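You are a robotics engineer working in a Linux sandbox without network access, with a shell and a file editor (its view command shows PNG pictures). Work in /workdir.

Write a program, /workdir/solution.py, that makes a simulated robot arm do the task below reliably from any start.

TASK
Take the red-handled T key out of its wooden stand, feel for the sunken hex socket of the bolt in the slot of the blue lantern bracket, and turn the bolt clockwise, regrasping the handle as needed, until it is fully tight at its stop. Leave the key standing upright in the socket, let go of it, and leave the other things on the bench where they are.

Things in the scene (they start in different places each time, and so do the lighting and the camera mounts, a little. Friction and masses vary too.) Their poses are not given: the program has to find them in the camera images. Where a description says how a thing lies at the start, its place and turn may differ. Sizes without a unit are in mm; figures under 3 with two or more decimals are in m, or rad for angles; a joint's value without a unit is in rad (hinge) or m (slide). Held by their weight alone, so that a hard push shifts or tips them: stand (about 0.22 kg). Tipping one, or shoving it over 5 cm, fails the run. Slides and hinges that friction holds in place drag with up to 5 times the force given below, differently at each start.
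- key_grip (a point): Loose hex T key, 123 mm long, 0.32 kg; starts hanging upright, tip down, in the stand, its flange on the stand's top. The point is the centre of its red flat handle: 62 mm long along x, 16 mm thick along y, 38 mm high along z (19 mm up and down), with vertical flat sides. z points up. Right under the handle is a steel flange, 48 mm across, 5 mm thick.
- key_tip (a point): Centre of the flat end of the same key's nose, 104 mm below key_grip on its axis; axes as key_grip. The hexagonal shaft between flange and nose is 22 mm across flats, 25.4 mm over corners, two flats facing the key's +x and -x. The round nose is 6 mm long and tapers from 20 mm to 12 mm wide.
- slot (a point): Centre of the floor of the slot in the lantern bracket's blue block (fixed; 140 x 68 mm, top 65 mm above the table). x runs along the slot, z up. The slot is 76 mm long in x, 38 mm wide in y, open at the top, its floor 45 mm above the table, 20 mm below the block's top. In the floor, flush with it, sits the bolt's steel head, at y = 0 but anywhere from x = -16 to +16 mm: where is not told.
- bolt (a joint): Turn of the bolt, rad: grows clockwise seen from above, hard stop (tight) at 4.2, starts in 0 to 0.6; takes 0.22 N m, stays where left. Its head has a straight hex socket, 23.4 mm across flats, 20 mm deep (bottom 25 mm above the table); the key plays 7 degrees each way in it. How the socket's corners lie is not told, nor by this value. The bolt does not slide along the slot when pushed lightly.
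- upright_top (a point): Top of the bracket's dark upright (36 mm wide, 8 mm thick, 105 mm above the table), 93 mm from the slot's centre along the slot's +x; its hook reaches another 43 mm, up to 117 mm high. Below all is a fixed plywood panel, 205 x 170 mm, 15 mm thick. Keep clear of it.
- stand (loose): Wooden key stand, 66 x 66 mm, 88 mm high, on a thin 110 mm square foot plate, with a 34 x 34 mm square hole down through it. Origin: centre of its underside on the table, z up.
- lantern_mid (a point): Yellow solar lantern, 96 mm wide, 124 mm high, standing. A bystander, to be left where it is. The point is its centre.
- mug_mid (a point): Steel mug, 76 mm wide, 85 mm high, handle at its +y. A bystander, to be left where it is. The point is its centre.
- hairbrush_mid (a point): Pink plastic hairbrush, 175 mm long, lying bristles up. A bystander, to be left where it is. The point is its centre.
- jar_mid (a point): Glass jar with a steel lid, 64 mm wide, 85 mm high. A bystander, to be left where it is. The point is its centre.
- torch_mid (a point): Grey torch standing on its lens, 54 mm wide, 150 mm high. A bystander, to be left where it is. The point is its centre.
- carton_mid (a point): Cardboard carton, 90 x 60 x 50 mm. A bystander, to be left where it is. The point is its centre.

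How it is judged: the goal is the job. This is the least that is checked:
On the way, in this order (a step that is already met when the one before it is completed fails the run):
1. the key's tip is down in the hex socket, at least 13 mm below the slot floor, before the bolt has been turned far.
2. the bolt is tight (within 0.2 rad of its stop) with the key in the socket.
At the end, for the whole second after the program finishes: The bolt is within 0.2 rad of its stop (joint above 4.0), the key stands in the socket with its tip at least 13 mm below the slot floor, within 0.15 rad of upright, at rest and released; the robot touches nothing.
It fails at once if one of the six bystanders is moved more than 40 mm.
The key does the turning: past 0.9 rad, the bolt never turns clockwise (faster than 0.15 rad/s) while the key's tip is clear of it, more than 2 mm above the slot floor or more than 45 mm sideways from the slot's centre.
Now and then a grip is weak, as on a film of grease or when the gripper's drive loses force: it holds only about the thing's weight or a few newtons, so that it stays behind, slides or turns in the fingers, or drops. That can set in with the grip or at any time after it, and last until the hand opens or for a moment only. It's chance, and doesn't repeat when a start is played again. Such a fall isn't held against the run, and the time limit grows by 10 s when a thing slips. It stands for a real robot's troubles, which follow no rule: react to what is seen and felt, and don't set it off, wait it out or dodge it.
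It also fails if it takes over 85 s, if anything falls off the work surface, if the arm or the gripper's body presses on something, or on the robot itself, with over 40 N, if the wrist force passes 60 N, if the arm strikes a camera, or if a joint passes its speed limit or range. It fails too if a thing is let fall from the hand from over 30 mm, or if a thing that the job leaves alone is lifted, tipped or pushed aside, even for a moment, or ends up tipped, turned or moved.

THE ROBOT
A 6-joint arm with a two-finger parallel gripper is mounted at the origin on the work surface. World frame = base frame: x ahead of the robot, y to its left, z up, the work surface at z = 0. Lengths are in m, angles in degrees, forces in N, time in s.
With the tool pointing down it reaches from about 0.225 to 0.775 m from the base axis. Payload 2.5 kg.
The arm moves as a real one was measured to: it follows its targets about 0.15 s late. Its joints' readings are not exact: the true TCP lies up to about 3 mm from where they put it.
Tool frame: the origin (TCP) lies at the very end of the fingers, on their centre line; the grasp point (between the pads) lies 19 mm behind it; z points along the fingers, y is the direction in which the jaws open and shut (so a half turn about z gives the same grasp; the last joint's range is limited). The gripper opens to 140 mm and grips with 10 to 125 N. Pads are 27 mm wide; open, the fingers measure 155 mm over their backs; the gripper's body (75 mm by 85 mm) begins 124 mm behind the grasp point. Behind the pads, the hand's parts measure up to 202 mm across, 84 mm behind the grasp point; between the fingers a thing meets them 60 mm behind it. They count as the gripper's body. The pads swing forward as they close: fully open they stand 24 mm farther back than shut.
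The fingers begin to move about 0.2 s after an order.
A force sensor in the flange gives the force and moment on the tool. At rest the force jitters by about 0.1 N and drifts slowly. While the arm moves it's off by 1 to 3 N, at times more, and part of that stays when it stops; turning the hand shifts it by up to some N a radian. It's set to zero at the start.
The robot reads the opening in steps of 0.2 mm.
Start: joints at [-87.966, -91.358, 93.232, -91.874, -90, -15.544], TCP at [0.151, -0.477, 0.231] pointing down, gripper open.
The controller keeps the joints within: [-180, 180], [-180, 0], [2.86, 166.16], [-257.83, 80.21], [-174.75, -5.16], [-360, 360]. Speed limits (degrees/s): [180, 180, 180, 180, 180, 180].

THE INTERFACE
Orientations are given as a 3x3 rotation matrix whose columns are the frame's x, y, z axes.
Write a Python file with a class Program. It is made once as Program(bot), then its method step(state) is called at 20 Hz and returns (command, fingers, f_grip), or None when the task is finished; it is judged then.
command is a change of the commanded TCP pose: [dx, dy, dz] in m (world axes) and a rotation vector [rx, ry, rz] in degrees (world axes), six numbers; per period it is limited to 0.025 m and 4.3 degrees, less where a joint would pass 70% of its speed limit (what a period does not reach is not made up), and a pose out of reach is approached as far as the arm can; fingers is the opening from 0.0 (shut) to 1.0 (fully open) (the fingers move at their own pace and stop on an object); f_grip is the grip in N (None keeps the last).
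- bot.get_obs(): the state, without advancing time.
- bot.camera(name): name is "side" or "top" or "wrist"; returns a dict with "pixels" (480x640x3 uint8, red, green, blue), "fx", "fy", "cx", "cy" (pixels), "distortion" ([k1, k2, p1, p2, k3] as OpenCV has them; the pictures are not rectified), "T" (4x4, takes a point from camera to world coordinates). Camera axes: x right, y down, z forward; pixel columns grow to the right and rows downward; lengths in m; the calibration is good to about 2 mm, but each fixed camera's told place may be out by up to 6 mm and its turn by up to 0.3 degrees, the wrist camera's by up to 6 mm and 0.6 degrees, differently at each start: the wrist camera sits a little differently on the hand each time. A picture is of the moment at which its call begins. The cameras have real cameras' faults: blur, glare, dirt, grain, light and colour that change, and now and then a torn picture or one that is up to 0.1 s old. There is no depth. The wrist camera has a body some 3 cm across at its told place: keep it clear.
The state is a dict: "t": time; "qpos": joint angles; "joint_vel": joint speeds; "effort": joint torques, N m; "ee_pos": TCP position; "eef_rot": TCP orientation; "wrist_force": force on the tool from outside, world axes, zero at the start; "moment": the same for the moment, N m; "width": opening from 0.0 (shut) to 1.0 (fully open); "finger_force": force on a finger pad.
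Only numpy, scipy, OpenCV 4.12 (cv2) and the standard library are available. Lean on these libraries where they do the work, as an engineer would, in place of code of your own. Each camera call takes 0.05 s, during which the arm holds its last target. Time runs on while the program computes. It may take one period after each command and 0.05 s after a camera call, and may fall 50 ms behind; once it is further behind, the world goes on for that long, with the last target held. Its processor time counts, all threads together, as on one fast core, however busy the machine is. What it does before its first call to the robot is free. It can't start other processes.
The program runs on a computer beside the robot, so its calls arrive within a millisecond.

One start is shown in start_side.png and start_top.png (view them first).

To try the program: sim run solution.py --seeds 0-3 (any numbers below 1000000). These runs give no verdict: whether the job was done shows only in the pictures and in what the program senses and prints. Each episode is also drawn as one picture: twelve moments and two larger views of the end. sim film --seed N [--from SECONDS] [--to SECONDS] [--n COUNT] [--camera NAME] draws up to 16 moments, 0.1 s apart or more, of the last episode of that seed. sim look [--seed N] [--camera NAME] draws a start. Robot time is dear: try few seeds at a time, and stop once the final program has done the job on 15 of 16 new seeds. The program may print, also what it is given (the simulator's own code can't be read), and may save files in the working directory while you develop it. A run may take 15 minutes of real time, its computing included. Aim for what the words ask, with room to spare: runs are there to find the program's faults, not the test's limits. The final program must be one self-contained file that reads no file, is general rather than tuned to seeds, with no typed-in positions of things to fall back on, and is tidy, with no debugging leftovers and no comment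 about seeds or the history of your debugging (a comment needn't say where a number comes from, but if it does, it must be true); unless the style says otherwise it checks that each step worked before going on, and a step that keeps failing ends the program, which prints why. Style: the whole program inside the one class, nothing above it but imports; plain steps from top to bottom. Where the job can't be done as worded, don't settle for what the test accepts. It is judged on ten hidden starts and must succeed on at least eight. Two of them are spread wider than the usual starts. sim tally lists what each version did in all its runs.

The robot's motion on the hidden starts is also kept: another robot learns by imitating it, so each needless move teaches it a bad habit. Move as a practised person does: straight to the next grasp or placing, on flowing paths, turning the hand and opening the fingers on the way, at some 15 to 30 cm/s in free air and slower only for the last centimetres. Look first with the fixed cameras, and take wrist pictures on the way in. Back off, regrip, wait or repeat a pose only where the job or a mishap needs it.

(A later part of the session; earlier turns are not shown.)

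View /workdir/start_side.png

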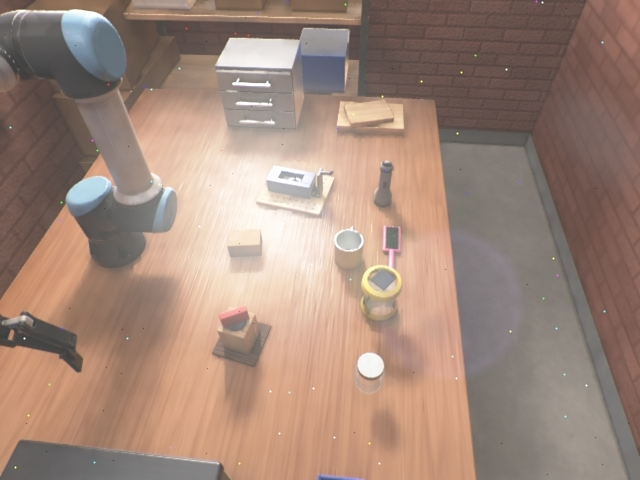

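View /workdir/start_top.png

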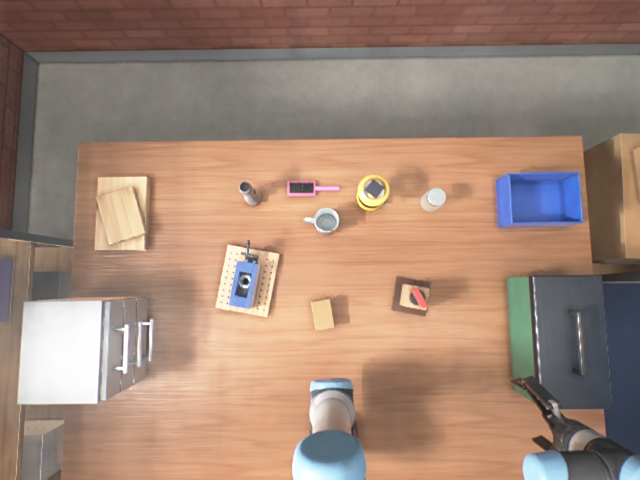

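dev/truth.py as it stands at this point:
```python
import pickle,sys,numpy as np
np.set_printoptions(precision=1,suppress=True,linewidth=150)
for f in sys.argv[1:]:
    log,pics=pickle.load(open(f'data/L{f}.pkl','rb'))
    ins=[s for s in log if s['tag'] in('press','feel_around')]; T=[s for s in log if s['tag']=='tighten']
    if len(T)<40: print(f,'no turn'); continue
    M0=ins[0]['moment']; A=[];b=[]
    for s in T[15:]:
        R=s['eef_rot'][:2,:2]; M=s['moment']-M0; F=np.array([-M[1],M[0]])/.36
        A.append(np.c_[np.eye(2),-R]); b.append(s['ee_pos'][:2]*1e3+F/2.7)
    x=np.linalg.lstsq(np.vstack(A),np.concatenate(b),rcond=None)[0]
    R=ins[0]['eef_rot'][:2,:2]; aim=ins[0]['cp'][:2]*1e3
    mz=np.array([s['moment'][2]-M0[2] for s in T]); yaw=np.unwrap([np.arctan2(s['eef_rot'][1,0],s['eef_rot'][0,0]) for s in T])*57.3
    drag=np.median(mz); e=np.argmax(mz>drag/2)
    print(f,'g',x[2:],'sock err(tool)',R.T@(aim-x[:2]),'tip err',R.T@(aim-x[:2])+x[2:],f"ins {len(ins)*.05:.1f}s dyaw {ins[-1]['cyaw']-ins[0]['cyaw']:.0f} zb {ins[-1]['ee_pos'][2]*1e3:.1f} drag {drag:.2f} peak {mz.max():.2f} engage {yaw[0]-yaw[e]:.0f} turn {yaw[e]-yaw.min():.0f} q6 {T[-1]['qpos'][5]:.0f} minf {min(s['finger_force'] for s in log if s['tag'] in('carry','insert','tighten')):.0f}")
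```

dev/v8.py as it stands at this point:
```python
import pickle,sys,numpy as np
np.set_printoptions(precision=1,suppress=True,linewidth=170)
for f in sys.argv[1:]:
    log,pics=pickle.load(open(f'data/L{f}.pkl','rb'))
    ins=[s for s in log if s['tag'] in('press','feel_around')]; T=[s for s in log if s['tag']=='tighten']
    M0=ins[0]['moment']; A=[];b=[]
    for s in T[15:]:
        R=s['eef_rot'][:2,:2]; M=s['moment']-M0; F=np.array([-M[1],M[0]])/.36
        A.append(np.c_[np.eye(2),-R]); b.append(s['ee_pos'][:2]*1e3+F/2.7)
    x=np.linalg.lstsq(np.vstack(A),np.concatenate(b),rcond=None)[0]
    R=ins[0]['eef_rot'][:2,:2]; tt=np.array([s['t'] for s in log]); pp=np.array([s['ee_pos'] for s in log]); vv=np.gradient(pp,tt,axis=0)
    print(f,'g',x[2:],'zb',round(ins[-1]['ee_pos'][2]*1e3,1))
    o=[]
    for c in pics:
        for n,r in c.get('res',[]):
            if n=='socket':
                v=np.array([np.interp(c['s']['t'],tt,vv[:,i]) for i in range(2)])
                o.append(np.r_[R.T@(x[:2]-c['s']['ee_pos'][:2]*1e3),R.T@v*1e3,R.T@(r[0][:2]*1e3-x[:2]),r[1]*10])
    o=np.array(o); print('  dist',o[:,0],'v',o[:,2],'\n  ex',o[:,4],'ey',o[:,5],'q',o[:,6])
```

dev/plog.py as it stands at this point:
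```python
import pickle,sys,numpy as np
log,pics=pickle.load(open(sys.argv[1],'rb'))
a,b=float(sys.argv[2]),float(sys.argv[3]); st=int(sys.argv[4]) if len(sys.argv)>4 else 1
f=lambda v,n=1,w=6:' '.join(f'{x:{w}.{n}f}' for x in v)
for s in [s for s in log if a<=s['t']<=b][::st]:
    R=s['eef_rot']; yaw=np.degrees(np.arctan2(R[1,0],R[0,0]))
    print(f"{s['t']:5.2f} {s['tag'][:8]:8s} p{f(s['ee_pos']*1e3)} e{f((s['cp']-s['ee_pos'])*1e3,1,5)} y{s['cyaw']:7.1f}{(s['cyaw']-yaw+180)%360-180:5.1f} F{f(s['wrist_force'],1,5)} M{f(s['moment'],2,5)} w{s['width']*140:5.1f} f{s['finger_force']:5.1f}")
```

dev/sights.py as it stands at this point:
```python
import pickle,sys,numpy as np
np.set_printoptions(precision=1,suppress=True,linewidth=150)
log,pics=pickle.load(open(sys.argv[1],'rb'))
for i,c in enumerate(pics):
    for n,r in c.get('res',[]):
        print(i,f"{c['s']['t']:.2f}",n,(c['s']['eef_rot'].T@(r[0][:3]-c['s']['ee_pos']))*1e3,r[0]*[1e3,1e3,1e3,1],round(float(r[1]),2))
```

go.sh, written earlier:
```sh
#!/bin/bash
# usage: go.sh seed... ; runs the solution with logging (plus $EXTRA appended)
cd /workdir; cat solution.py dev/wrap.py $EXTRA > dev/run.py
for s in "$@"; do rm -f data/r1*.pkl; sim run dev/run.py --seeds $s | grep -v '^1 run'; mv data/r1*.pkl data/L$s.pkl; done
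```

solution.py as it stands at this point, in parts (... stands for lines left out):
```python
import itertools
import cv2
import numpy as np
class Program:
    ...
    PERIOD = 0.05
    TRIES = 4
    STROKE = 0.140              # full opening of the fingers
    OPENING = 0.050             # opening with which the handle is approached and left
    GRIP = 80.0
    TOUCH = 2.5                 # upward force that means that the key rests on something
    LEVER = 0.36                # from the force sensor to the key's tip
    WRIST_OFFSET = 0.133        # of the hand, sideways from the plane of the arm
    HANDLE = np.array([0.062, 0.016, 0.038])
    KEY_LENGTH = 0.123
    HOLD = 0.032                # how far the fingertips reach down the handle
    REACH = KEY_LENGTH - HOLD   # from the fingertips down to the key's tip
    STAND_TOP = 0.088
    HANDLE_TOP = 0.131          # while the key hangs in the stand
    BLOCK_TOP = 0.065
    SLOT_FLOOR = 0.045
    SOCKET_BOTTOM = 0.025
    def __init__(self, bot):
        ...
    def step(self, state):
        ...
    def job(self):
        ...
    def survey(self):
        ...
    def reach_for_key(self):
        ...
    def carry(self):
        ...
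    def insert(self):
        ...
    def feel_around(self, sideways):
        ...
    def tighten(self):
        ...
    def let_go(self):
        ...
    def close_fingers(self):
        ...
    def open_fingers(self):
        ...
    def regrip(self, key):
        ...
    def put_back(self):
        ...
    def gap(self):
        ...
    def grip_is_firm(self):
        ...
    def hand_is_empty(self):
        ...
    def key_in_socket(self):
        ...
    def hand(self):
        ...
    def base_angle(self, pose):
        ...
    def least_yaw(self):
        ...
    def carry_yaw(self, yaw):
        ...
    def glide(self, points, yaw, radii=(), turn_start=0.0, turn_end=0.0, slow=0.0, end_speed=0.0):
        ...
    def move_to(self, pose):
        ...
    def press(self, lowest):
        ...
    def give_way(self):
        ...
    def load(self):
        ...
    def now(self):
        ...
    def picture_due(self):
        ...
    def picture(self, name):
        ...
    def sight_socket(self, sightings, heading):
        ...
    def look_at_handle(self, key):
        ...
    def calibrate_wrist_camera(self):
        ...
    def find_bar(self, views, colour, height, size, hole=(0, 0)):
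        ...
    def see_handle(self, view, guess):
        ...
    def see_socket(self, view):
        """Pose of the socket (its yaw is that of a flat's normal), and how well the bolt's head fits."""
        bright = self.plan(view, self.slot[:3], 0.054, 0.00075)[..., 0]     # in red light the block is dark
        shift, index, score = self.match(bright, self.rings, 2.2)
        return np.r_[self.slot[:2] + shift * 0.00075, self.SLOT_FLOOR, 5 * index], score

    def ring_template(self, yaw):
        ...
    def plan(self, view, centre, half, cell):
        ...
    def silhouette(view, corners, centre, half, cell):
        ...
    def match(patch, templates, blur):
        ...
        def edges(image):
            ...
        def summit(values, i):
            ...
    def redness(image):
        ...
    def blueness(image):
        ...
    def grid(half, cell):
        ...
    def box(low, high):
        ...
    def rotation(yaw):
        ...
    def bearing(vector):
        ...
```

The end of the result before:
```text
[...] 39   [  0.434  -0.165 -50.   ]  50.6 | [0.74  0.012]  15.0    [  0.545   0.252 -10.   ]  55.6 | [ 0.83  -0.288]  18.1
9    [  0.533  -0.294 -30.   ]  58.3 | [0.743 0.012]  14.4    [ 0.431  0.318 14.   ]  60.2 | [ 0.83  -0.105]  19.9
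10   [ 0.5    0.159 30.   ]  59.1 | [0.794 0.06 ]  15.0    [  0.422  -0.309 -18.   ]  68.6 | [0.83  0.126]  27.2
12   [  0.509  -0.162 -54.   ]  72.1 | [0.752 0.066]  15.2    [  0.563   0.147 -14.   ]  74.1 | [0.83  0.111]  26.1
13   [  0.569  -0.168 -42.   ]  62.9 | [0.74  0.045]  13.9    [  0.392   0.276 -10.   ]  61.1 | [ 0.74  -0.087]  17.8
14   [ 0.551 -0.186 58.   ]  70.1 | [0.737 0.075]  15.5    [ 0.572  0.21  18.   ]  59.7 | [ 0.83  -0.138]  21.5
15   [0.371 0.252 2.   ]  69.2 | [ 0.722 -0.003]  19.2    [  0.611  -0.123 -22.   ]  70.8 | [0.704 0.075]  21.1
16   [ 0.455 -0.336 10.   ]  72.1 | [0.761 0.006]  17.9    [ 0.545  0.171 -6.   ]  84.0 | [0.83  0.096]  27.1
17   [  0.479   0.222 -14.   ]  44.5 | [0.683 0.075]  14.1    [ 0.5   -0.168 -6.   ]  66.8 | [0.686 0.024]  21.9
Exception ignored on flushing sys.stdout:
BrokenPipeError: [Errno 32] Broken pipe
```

```bash
cd /workdir; sed -i 's/# in red light the block is dark/# the block is dark in the red channel/' solution.py; awk 'length>120' solution.py; sim run solution.py --seeds 1000-1007 | grep -v printed
```

```text
seed 1000: ran (17.34 s, 0.29 s of it while the program computed)
  peaks (forces smoothed over 0.04 s; joint_speed as a share of its limit): {'wrist_N': 17.04, 'joint_speed': 0.41}
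    The bolt met its stop after 246 degrees (drag 0.54 N m).
    The key is left standing in the socket.
seed 1001: ran (23.22 s, 0.28 s of it while the program computed)
  peaks (forces smoothed over 0.04 s; joint_speed as a share of its limit): {'wrist_N': 23.4, 'joint_speed': 0.41}
    The grip failed: gripping the key anew.
    The bolt met its stop after 242 degrees (drag 0.43 N m).
    The key is left standing in the socket.
seed 1002: ran (17.29 s, 0.29 s of it while the program computed)
  peaks (forces smoothed over 0.04 s; joint_speed as a share of its limit): {'wrist_N': 17.24, 'joint_speed': 0.41}
    The bolt met its stop after 257 degrees (drag 0.39 N m).
    The key is left standing in the socket.
seed 1003: ran (19.62 s, 0.28 s of it while the program computed)
  peaks (forces smoothed over 0.04 s; joint_speed as a share of its limit): {'wrist_N': 10.45, 'joint_speed': 0.41}
    The bolt met its stop after 257 degrees (drag 0.93 N m).
    The key is left standing in the socket.
seed 1004: ran (25.46 s, 0.31 s of it while the program computed)
  peaks (forces smoothed over 0.04 s; joint_speed as a share of its limit): {'wrist_N': 20.26, 'joint_speed': 0.42}
    The bolt met its stop after 228 degrees (drag 1.06 N m).
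    The key is left standing in the socket.
seed 1005: ran (16.53 s, 0.23 s of it while the program computed)
  peaks (forces smoothed over 0.04 s; joint_speed as a share of its limit): {'wrist_N': 17.71, 'joint_speed': 0.41}
    The bolt met its stop after 226 degrees (drag 0.80 N m).
    The key is left standing in the socket.
seed 1006: ran (16.06 s, 0.26 s of it while the program computed)
  peaks (forces smoothed over 0.04 s; joint_speed as a share of its limit): {'wrist_N': 19.85, 'joint_speed': 0.41}
    The bolt met its stop after 254 degrees (drag 0.45 N m).
    The key is left standing in the socket.
seed 1007: ran (21.24 s, 0.29 s of it while the program computed)
  peaks (forces smoothed over 0.04 s; joint_speed as a share of its limit): {'wrist_N': 17.63, 'joint_speed': 0.41}
    The grip failed: gripping the key anew.
    The grip failed: gripping the key anew.
    The bolt met its stop after 224 degrees (drag 0.46 N m).
    The key is left standing in the socket.
seed 1000 drawn, picture: /workdir/pics/film_68_1000.png
seed 1001 drawn, picture: /workdir/pics/film_68_1001.png
seed 1002 drawn, picture: /workdir/pics/film_68_1002.png
seed 1003 drawn, picture: /workdir/pics/film_68_1003.png
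seed 1004 drawn, picture: /workdir/pics/film_68_1004.png
seed 1005 drawn, picture: /workdir/pics/film_68_1005.png
seed 1006 drawn, picture: /workdir/pics/film_68_1006.png
seed 1007 drawn, picture: /workdir/pics/film_68_1007.png
8 run
```

```bash
cd /workdir; sim film --seed 1001 --from 3 --to 18 --n 16 --camera wrist; sim film --seed 1007 --from 3 --to 18 --n 16 --camera wrist; sim film --seed 1004 --from 5 --to 20 --n 16 --camera wrist; sim tally | tail -2
```

```text
picture: /workdir/pics/part_0_1001.png
picture: /workdir/pics/part_1_1007.png
picture: /workdir/pics/part_2_1004.png
version 20, dev/run.py: 6 runs, on seeds 16,24-27,33; peak wrist force 21 N, highest fall 0 mm, largest shift of a thing to be left alone 0 mm
version 21, solution.py as it stands: 8 runs, on seeds 1000-1007; peak wrist force 23 N, highest fall 0 mm, largest shift of a thing to be left alone 0 mm
```

View /workdir/pics/part_0_1001.png

View /workdir/pics/part_1_1007.png

View /workdir/pics/part_2_1004.png

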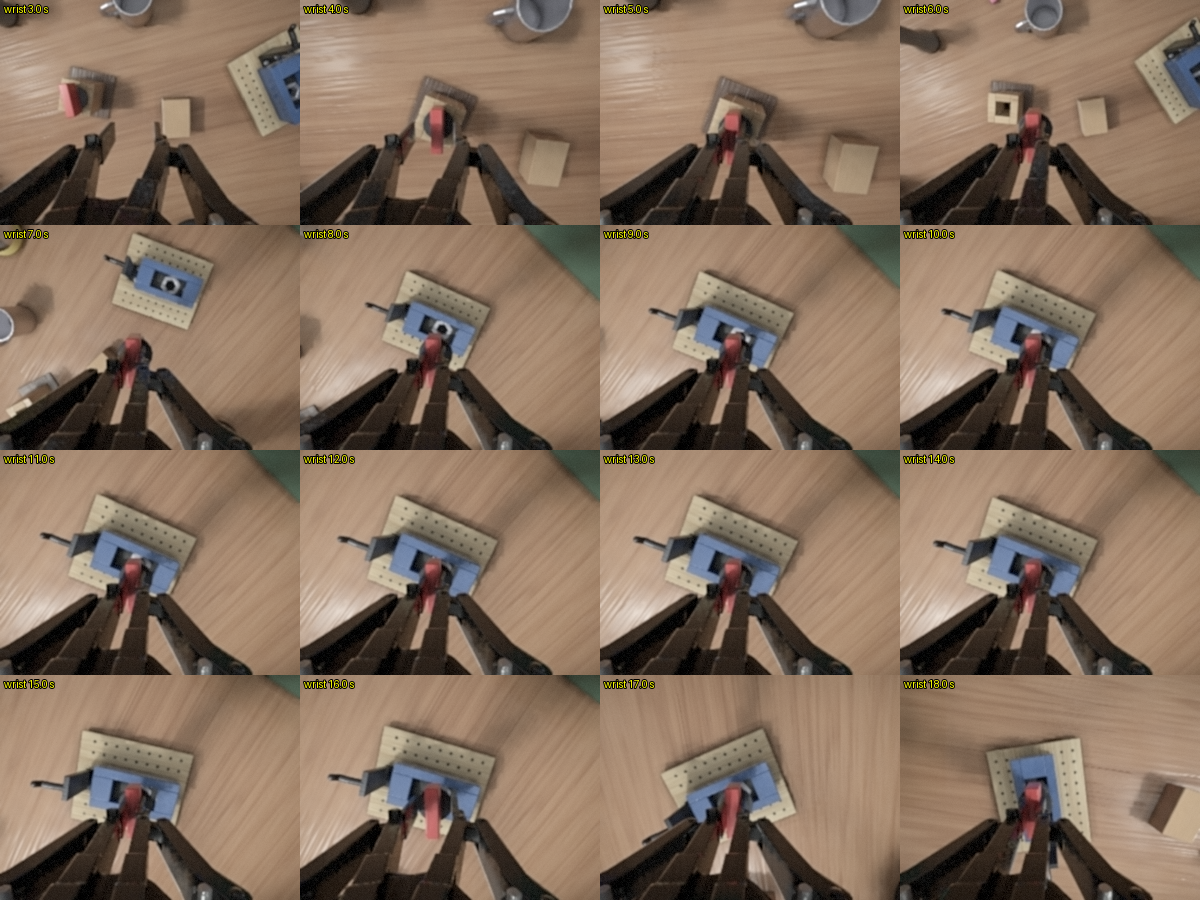

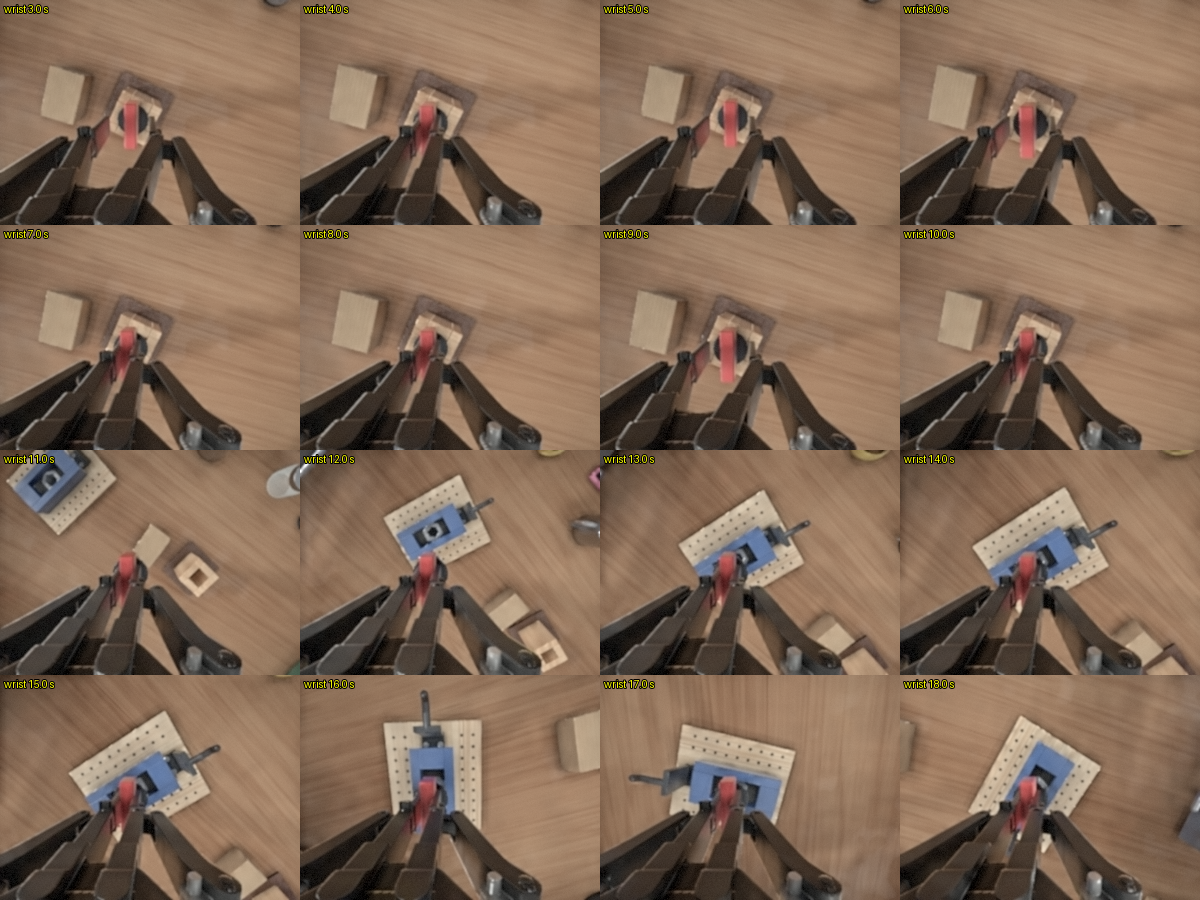

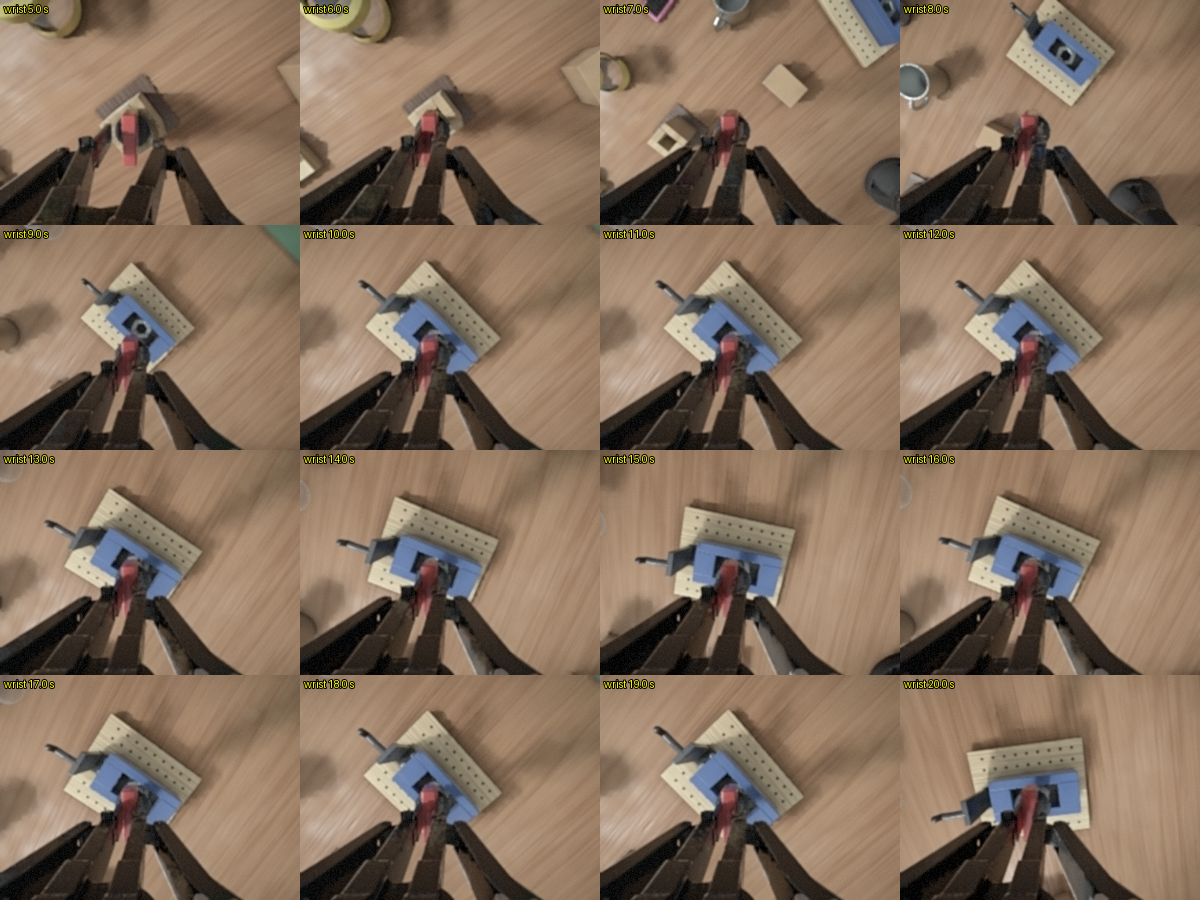

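```bash
cd /workdir; dev/go.sh 1004 | grep -v -e printed -e drawn; python dev/truth.py 1004; python dev/v8.py 1004; python dev/plog.py data/L1004.pkl 10.2 13.2 1; python dev/sights.py data/L1004.pkl | tail -7
```

```text
seed 1004: ran (18.37 s, 0.27 s of it while the program computed)
  peaks (forces smoothed over 0.04 s; joint_speed as a share of its limit): {'wrist_N': 17.73, 'joint_speed': 0.41}
    The bolt met its stop after 226 degrees (drag 1.07 N m).
    The key is left standing in the socket.
    reach_for_key@0.0 close_fingers@5.0 carry@5.4 press@9.8 feel_around@10.5 press@11.1 tighten@11.8 open_fingers@15.5 move_to@15.8 job@16.9
1004 g [ 0.  -0.3] sock err(tool) [-1.1  0.6] tip err [-1.1  0.2] ins 2.1s dyaw 0 zb 116.2 drag 1.05 peak 1.09 engage 11 turn 210 q6 224 minf 79
1004 g [ 0.  -0.3] zb 116.2
  dist [127.6 107.6  87.8  70.8  56.3  43.3  30.5] v [144.3 126.5 121.1 101.4  87.4  83.2  80.8] 
  ex [-1.1 -1.1 -1.  -1.  -0.8 -1.3 -0.9] ey [2.3 1.3 0.9 0.9 0.4 0.5 0.5] q [7.9 8.  8.1 8.  7.4 8.2 8. ]
10.22 press    p 395.1 -232.4  133.3 e  0.2  -0.2  -3.3 y  -49.7 -0.0 F  0.3   0.9  -3.1 M-0.02  0.00  0.00 w 13.4 f 78.5
10.27 press    p 395.1 -232.4  132.4 e  0.2  -0.2  -3.3 y  -49.7 -0.0 F  0.9   1.3  -3.2 M-0.02 -0.00  0.02 w 13.4 f 78.5
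10.32 press    p 395.1 -232.4  131.5 e  0.2  -0.2  -3.3 y  -49.7 -0.0 F  0.8   1.2  -3.5 M-0.02  0.00  0.01 w 13.4 f 78.5
10.37 press    p 395.1 -232.4  130.6 e  0.2  -0.2  -3.3 y  -49.7  0.0 F  1.0   1.5  -3.3 M-0.03  0.01  0.03 w 13.4 f 78.5
10.42 press    p 395.1 -232.4  129.7 e  0.2  -0.2  -3.3 y  -49.7 -0.0 F  0.3   1.0  -3.0 M-0.03  0.00  0.01 w 13.4 f 78.5
10.47 feel_aro p 395.2 -232.5  129.0 e -0.2  -0.3  -0.1 y  -49.7 -0.0 F -0.4   1.7   8.1 M 0.34  0.45  0.03 w 13.4 f 79.8
10.52 feel_aro p 395.4 -232.7  128.6 e -0.7  -0.3  -0.1 y  -49.7 -0.0 F -0.8   2.6  14.5 M 0.84  0.70  0.03 w 13.4 f 80.4
10.57 feel_aro p 395.5 -232.8  128.5 e -1.0  -0.5  -0.1 y  -49.7 -0.0 F -0.4   3.1  12.3 M 0.92  0.62  0.03 w 13.4 f 80.2
10.62 feel_aro p 395.3 -232.8  128.7 e -1.1  -0.7  -0.1 y  -49.7 -0.0 F -0.2   3.2   8.5 M 0.88  0.38  0.03 w 13.4 f 79.8
10.67 feel_aro p 395.1 -233.0  128.7 e -1.1  -0.8  -0.1 y  -49.7 -0.0 F  0.3   3.4   7.8 M 0.96  0.16  0.02 w 13.4 f 79.8
10.72 feel_aro p 395.0 -233.1  128.8 e -1.1  -0.8  -0.1 y  -49.7 -0.0 F  1.1   3.6   7.1 M 1.06 -0.06  0.01 w 13.4 f 79.7
10.77 feel_aro p 394.8 -233.2  128.8 e  0.1  -0.7  -0.1 y  -49.7 -0.0 F  1.4   3.4   6.2 M 1.10 -0.31  0.01 w 13.4 f 79.5
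10.82 feel_aro p 394.6 -233.4  128.9 e  1.3  -0.2  -0.1 y  -49.7 -0.0 F  1.9   3.9   5.4 M 1.20 -0.50 -0.01 w 13.4 f 79.4
10.87 feel_aro p 394.6 -233.5  128.8 e  0.9  -0.1  -0.6 y  -49.7 -0.0 F  2.4   0.6  -3.0 M-0.10 -0.85  0.01 w 13.4 f 78.6
10.92 feel_aro p 394.9 -233.5  128.6 e  0.4  -0.0  -1.1 y  -49.7 -0.0 F  2.5   1.5  -2.7 M 0.10 -0.67  0.01 w 13.4 f 78.6
10.97 feel_aro p 395.1 -233.5  128.5 e  0.1  -0.0  -1.5 y  -49.7 -0.0 F  1.8   1.2  -3.0 M 0.05 -0.40  0.02 w 13.4 f 78.6
11.02 feel_aro p 395.2 -233.4  128.1 e  0.0  -0.0  -1.8 y  -49.7 -0.0 F  1.6   1.4  -3.1 M 0.03 -0.31  0.02 w 13.4 f 78.6
11.07 press    p 395.2 -233.4  127.7 e  0.0  -0.1  -2.2 y  -49.7 -0.0 F  1.5   1.4  -3.2 M 0.04 -0.31  0.01 w 13.4 f 78.6
11.12 press    p 395.2 -233.4  127.2 e  0.1  -0.1  -2.6 y  -49.7 -0.0 F  1.8   1.4  -3.1 M 0.03 -0.32  0.01 w 13.4 f 78.6
11.17 press    p 395.2 -233.3  126.6 e  0.1  -0.1  -2.9 y  -49.7 -0.0 F  1.8   1.0  -3.0 M 0.04 -0.31  0.02 w 13.4 f 78.6
11.22 press    p 395.2 -233.3  125.9 e  0.1  -0.1  -3.1 y  -49.7 -0.0 F  1.2   1.2  -3.1 M 0.03 -0.31  0.02 w 13.4 f 78.6
11.27 press    p 395.3 -233.3  125.1 e  0.1  -0.1  -3.2 y  -49.7 -0.0 F  0.9   1.1  -3.1 M 0.03 -0.30  0.01 w 13.4 f 78.6
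11.32 press    p 395.3 -233.3  124.2 e  0.1  -0.2  -3.3 y  -49.7 -0.0 F  1.0   1.2  -3.0 M 0.04 -0.29  0.01 w 13.4 f 78.6
11.37 press    p 395.3 -233.3  123.4 e  0.1  -0.2  -3.3 y  -49.7 -0.0 F  0.9   1.0  -3.2 M 0.03 -0.27  0.01 w 13.4 f 78.6
11.42 press    p 395.3 -233.3  122.5 e  0.1  -0.2  -3.3 y  -49.7 -0.0 F  1.1   0.9  -3.2 M 0.04 -0.26  0.02 w 13.4 f 78.6
11.47 press    p 395.3 -233.3  121.6 e  0.1  -0.2  -3.3 y  -49.7 -0.0 F  1.2   1.2  -3.3 M 0.03 -0.25  0.01 w 13.4 f 78.6
11.52 press    p 395.3 -233.3  120.7 e  0.1  -0.2  -3.3 y  -49.7 -0.0 F  1.2   1.2  -3.1 M 0.03 -0.24  0.01 w 13.4 f 78.6
11.57 press    p 395.3 -233.3  119.8 e  0.1  -0.2  -3.3 y  -49.7 -0.0 F  1.5   1.3  -2.8 M 0.03 -0.22  0.01 w 13.4 f 78.6
11.62 press    p 395.4 -233.3  118.9 e  0.1  -0.2  -3.3 y  -49.7 -0.0 F  1.2   1.4  -3.1 M 0.02 -0.22  0.01 w 13.4 f 78.6
11.67 press    p 395.4 -233.3  118.0 e  0.1  -0.2  -3.3 y  -49.7 -0.0 F  1.5   0.5  -2.6 M 0.03 -0.21  0.02 w 13.4 f 78.6
11.72 press    p 395.4 -233.3  117.1 e  0.1  -0.2  -3.3 y  -49.7 -0.0 F  1.5   0.4  -2.7 M 0.02 -0.21  0.01 w 13.4 f 78.6
11.77 press    p 395.4 -233.3  116.2 e  0.1  -0.2  -3.3 y  -49.7 -0.0 F  1.2   1.0  -2.9 M 0.02 -0.20  0.01 w 13.4 f 78.6
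11.82 tighten  p 395.5 -233.3  115.4 e  0.0  -0.1   0.7 y  -50.2 -0.5 F  0.8   1.2  10.3 M 0.33  0.07  0.01 w 13.4 f 80.1
11.87 tighten  p 395.9 -233.7  115.2 e -0.5   0.6   0.8 y  -51.2 -1.5 F -1.9   4.1  21.5 M 1.36  1.05  0.01 w 13.4 f 81.4
11.92 tighten  p 395.8 -233.7  115.3 e -0.7   0.7   0.7 y  -52.7 -2.9 F -1.8   4.1  12.6 M 1.21  0.91  0.02 w 13.4 f 80.5
11.97 tighten  p 395.6 -233.5  115.5 e -0.5   0.5   0.6 y  -54.7 -4.5 F  0.3   2.3   1.7 M 0.29  0.11  0.01 w 13.4 f 79.3
12.02 tighten  p 395.4 -233.2  115.6 e -0.2   0.3   0.5 y  -57.2 -6.3 F  1.3   1.5  -3.7 M-0.09 -0.33  0.02 w 13.4 f 78.7
12.07 tighten  p 395.3 -233.0  115.6 e -0.1   0.1   0.4 y  -60.2 -8.2 F  1.3   1.8  -3.4 M-0.12 -0.60  0.02 w 13.4 f 78.6
12.12 tighten  p 395.3 -233.0  115.8 e  0.1  -0.0   0.3 y  -63.7-10.1 F  1.8   0.9  -3.6 M-0.25 -0.79  0.03 w 13.4 f 78.6
12.17 tighten  p 395.4 -233.0  115.9 e  0.1  -0.1   0.2 y  -67.4-11.8 F  2.5  -0.2  -3.9 M-0.35 -0.96  0.03 w 13.4 f 78.6
12.22 tighten  p 395.5 -233.0  115.9 e  0.2  -0.1   0.1 y  -71.2-13.0 F  2.6  -0.6  -4.2 M-0.41 -1.01  0.17 w 13.4 f 78.6
12.27 tighten  p 395.5 -233.0  116.0 e  0.3  -0.2   0.1 y  -74.9-13.8 F  2.9  -0.5  -3.7 M-0.36 -0.95  0.72 w 13.4 f 78.8
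12.32 tighten  p 395.6 -233.0  116.0 e  0.3  -0.2   0.1 y  -78.7-14.2 F  3.3  -0.7  -4.1 M-0.33 -0.81  1.02 w 13.4 f 79.1
12.37 tighten  p 395.7 -233.0  116.0 e  0.3  -0.3   0.1 y  -82.4-14.5 F  2.2  -1.6  -3.2 M-0.27 -0.63  1.04 w 13.4 f 79.2
12.42 tighten  p 395.8 -233.0  116.0 e  0.3  -0.2   0.1 y  -86.2-14.6 F  1.2  -0.0  -2.7 M-0.20 -0.47  1.04 w 13.4 f 79.3
12.47 tighten  p 395.9 -233.0  116.0 e  0.2  -0.2   0.1 y  -89.9-14.7 F  0.7  -0.6  -1.6 M-0.13 -0.32  1.04 w 13.4 f 79.3
12.52 tighten  p 396.0 -233.1  115.9 e  0.2  -0.2   0.1 y  -93.7-14.7 F -0.2  -0.0  -1.8 M-0.07 -0.19  1.04 w 13.4 f 79.4
12.57 tighten  p 396.0 -233.1  116.0 e  0.1  -0.2   0.1 y  -97.4-14.8 F  0.1   0.9  -1.0 M-0.02 -0.10  1.04 w 13.4 f 79.4
12.62 tighten  p 396.1 -233.1  115.9 e  0.1  -0.2   0.1 y -101.2-14.8 F -0.7   0.2  -1.6 M 0.02 -0.04  1.04 w 13.4 f 79.4
12.67 tighten  p 396.1 -233.1  116.0 e  0.1  -0.2   0.1 y -104.9-14.8 F -0.4  -0.1  -1.3 M 0.06 -0.00  1.04 w 13.4 f 79.4
12.72 tighten  p 396.1 -233.1  116.0 e  0.0  -0.2   0.1 y -108.7-14.8 F -0.6  -0.7  -1.8 M 0.09  0.02  1.04 w 13.4 f 79.4
12.77 tighten  p 396.1 -233.1  115.9 e  0.0  -0.2   0.1 y -112.4-14.8 F -0.5  -0.7  -2.4 M 0.11  0.03  1.05 w 13.4 f 79.4
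12.82 tighten  p 396.1 -233.1  115.9 e  0.0  -0.2   0.1 y -116.2-14.8 F -0.5  -0.8  -1.7 M 0.13  0.03  1.04 w 13.4 f 79.4
12.87 tighten  p 396.1 -233.1  115.9 e  0.0  -0.2   0.1 y -119.9-14.8 F  0.2  -0.4  -2.0 M 0.15  0.04  1.04 w 13.4 f 79.4
12.92 tighten  p 396.1 -233.1  115.9 e  0.0  -0.2   0.1 y -123.7-14.8 F -1.1  -0.4  -1.6 M 0.17  0.03  1.04 w 13.4 f 79.4
12.97 tighten  p 396.1 -233.1  115.9 e  0.0  -0.2   0.1 y -127.4-14.8 F -1.4  -0.4  -2.3 M 0.18  0.03  1.04 w 13.4 f 79.4
13.02 tighten  p 396.1 -233.1  115.9 e  0.0  -0.2   0.1 y -131.2-14.8 F -0.7  -0.2  -1.8 M 0.20  0.03  1.04 w 13.4 f 79.4
13.07 tighten  p 396.1 -233.1  115.9 e  0.0  -0.2   0.1 y -134.9-14.8 F -1.6  -0.6  -0.5 M 0.23  0.02  1.04 w 13.4 f 79.4
13.12 tighten  p 396.1 -233.1  116.0 e  0.0  -0.2   0.1 y -138.7-14.8 F -1.4  -0.5   0.1 M 0.22  0.00  1.04 w 13.4 f 79.4
13.17 tighten  p 396.1 -233.0  115.9 e  0.0  -0.2   0.1 y -142.4-14.8 F -1.0  -1.4  -1.0 M 0.25 -0.00  1.04 w 13.4 f 79.4
10 7.97 socket [115.5  59.4 202.4] [ 394.7 -233.    45.   -50.2] 0.8
11 8.12 socket [ 91.9  42.2 197.6] [ 395.  -232.8   45.   -50.8] 0.81
12 8.27 socket [ 72.   32.1 192.1] [ 395.1 -232.9   45.   -50.8] 0.8
13 8.42 socket [ 56.4  24.  187. ] [ 395.5 -232.7   45.   -48.8] 0.74
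14 8.57 socket [ 42.6  17.8 182.3] [ 395.2 -232.4   45.   -50.5] 0.82
15 8.72 socket [ 30.   12.2 177.1] [ 395.4 -232.7   45.   -48.4] 0.8
16 16.87 handle [ 0.5 -0.2 37.3] [ 396.4 -232.6  148.  -262.3] 0.84
```

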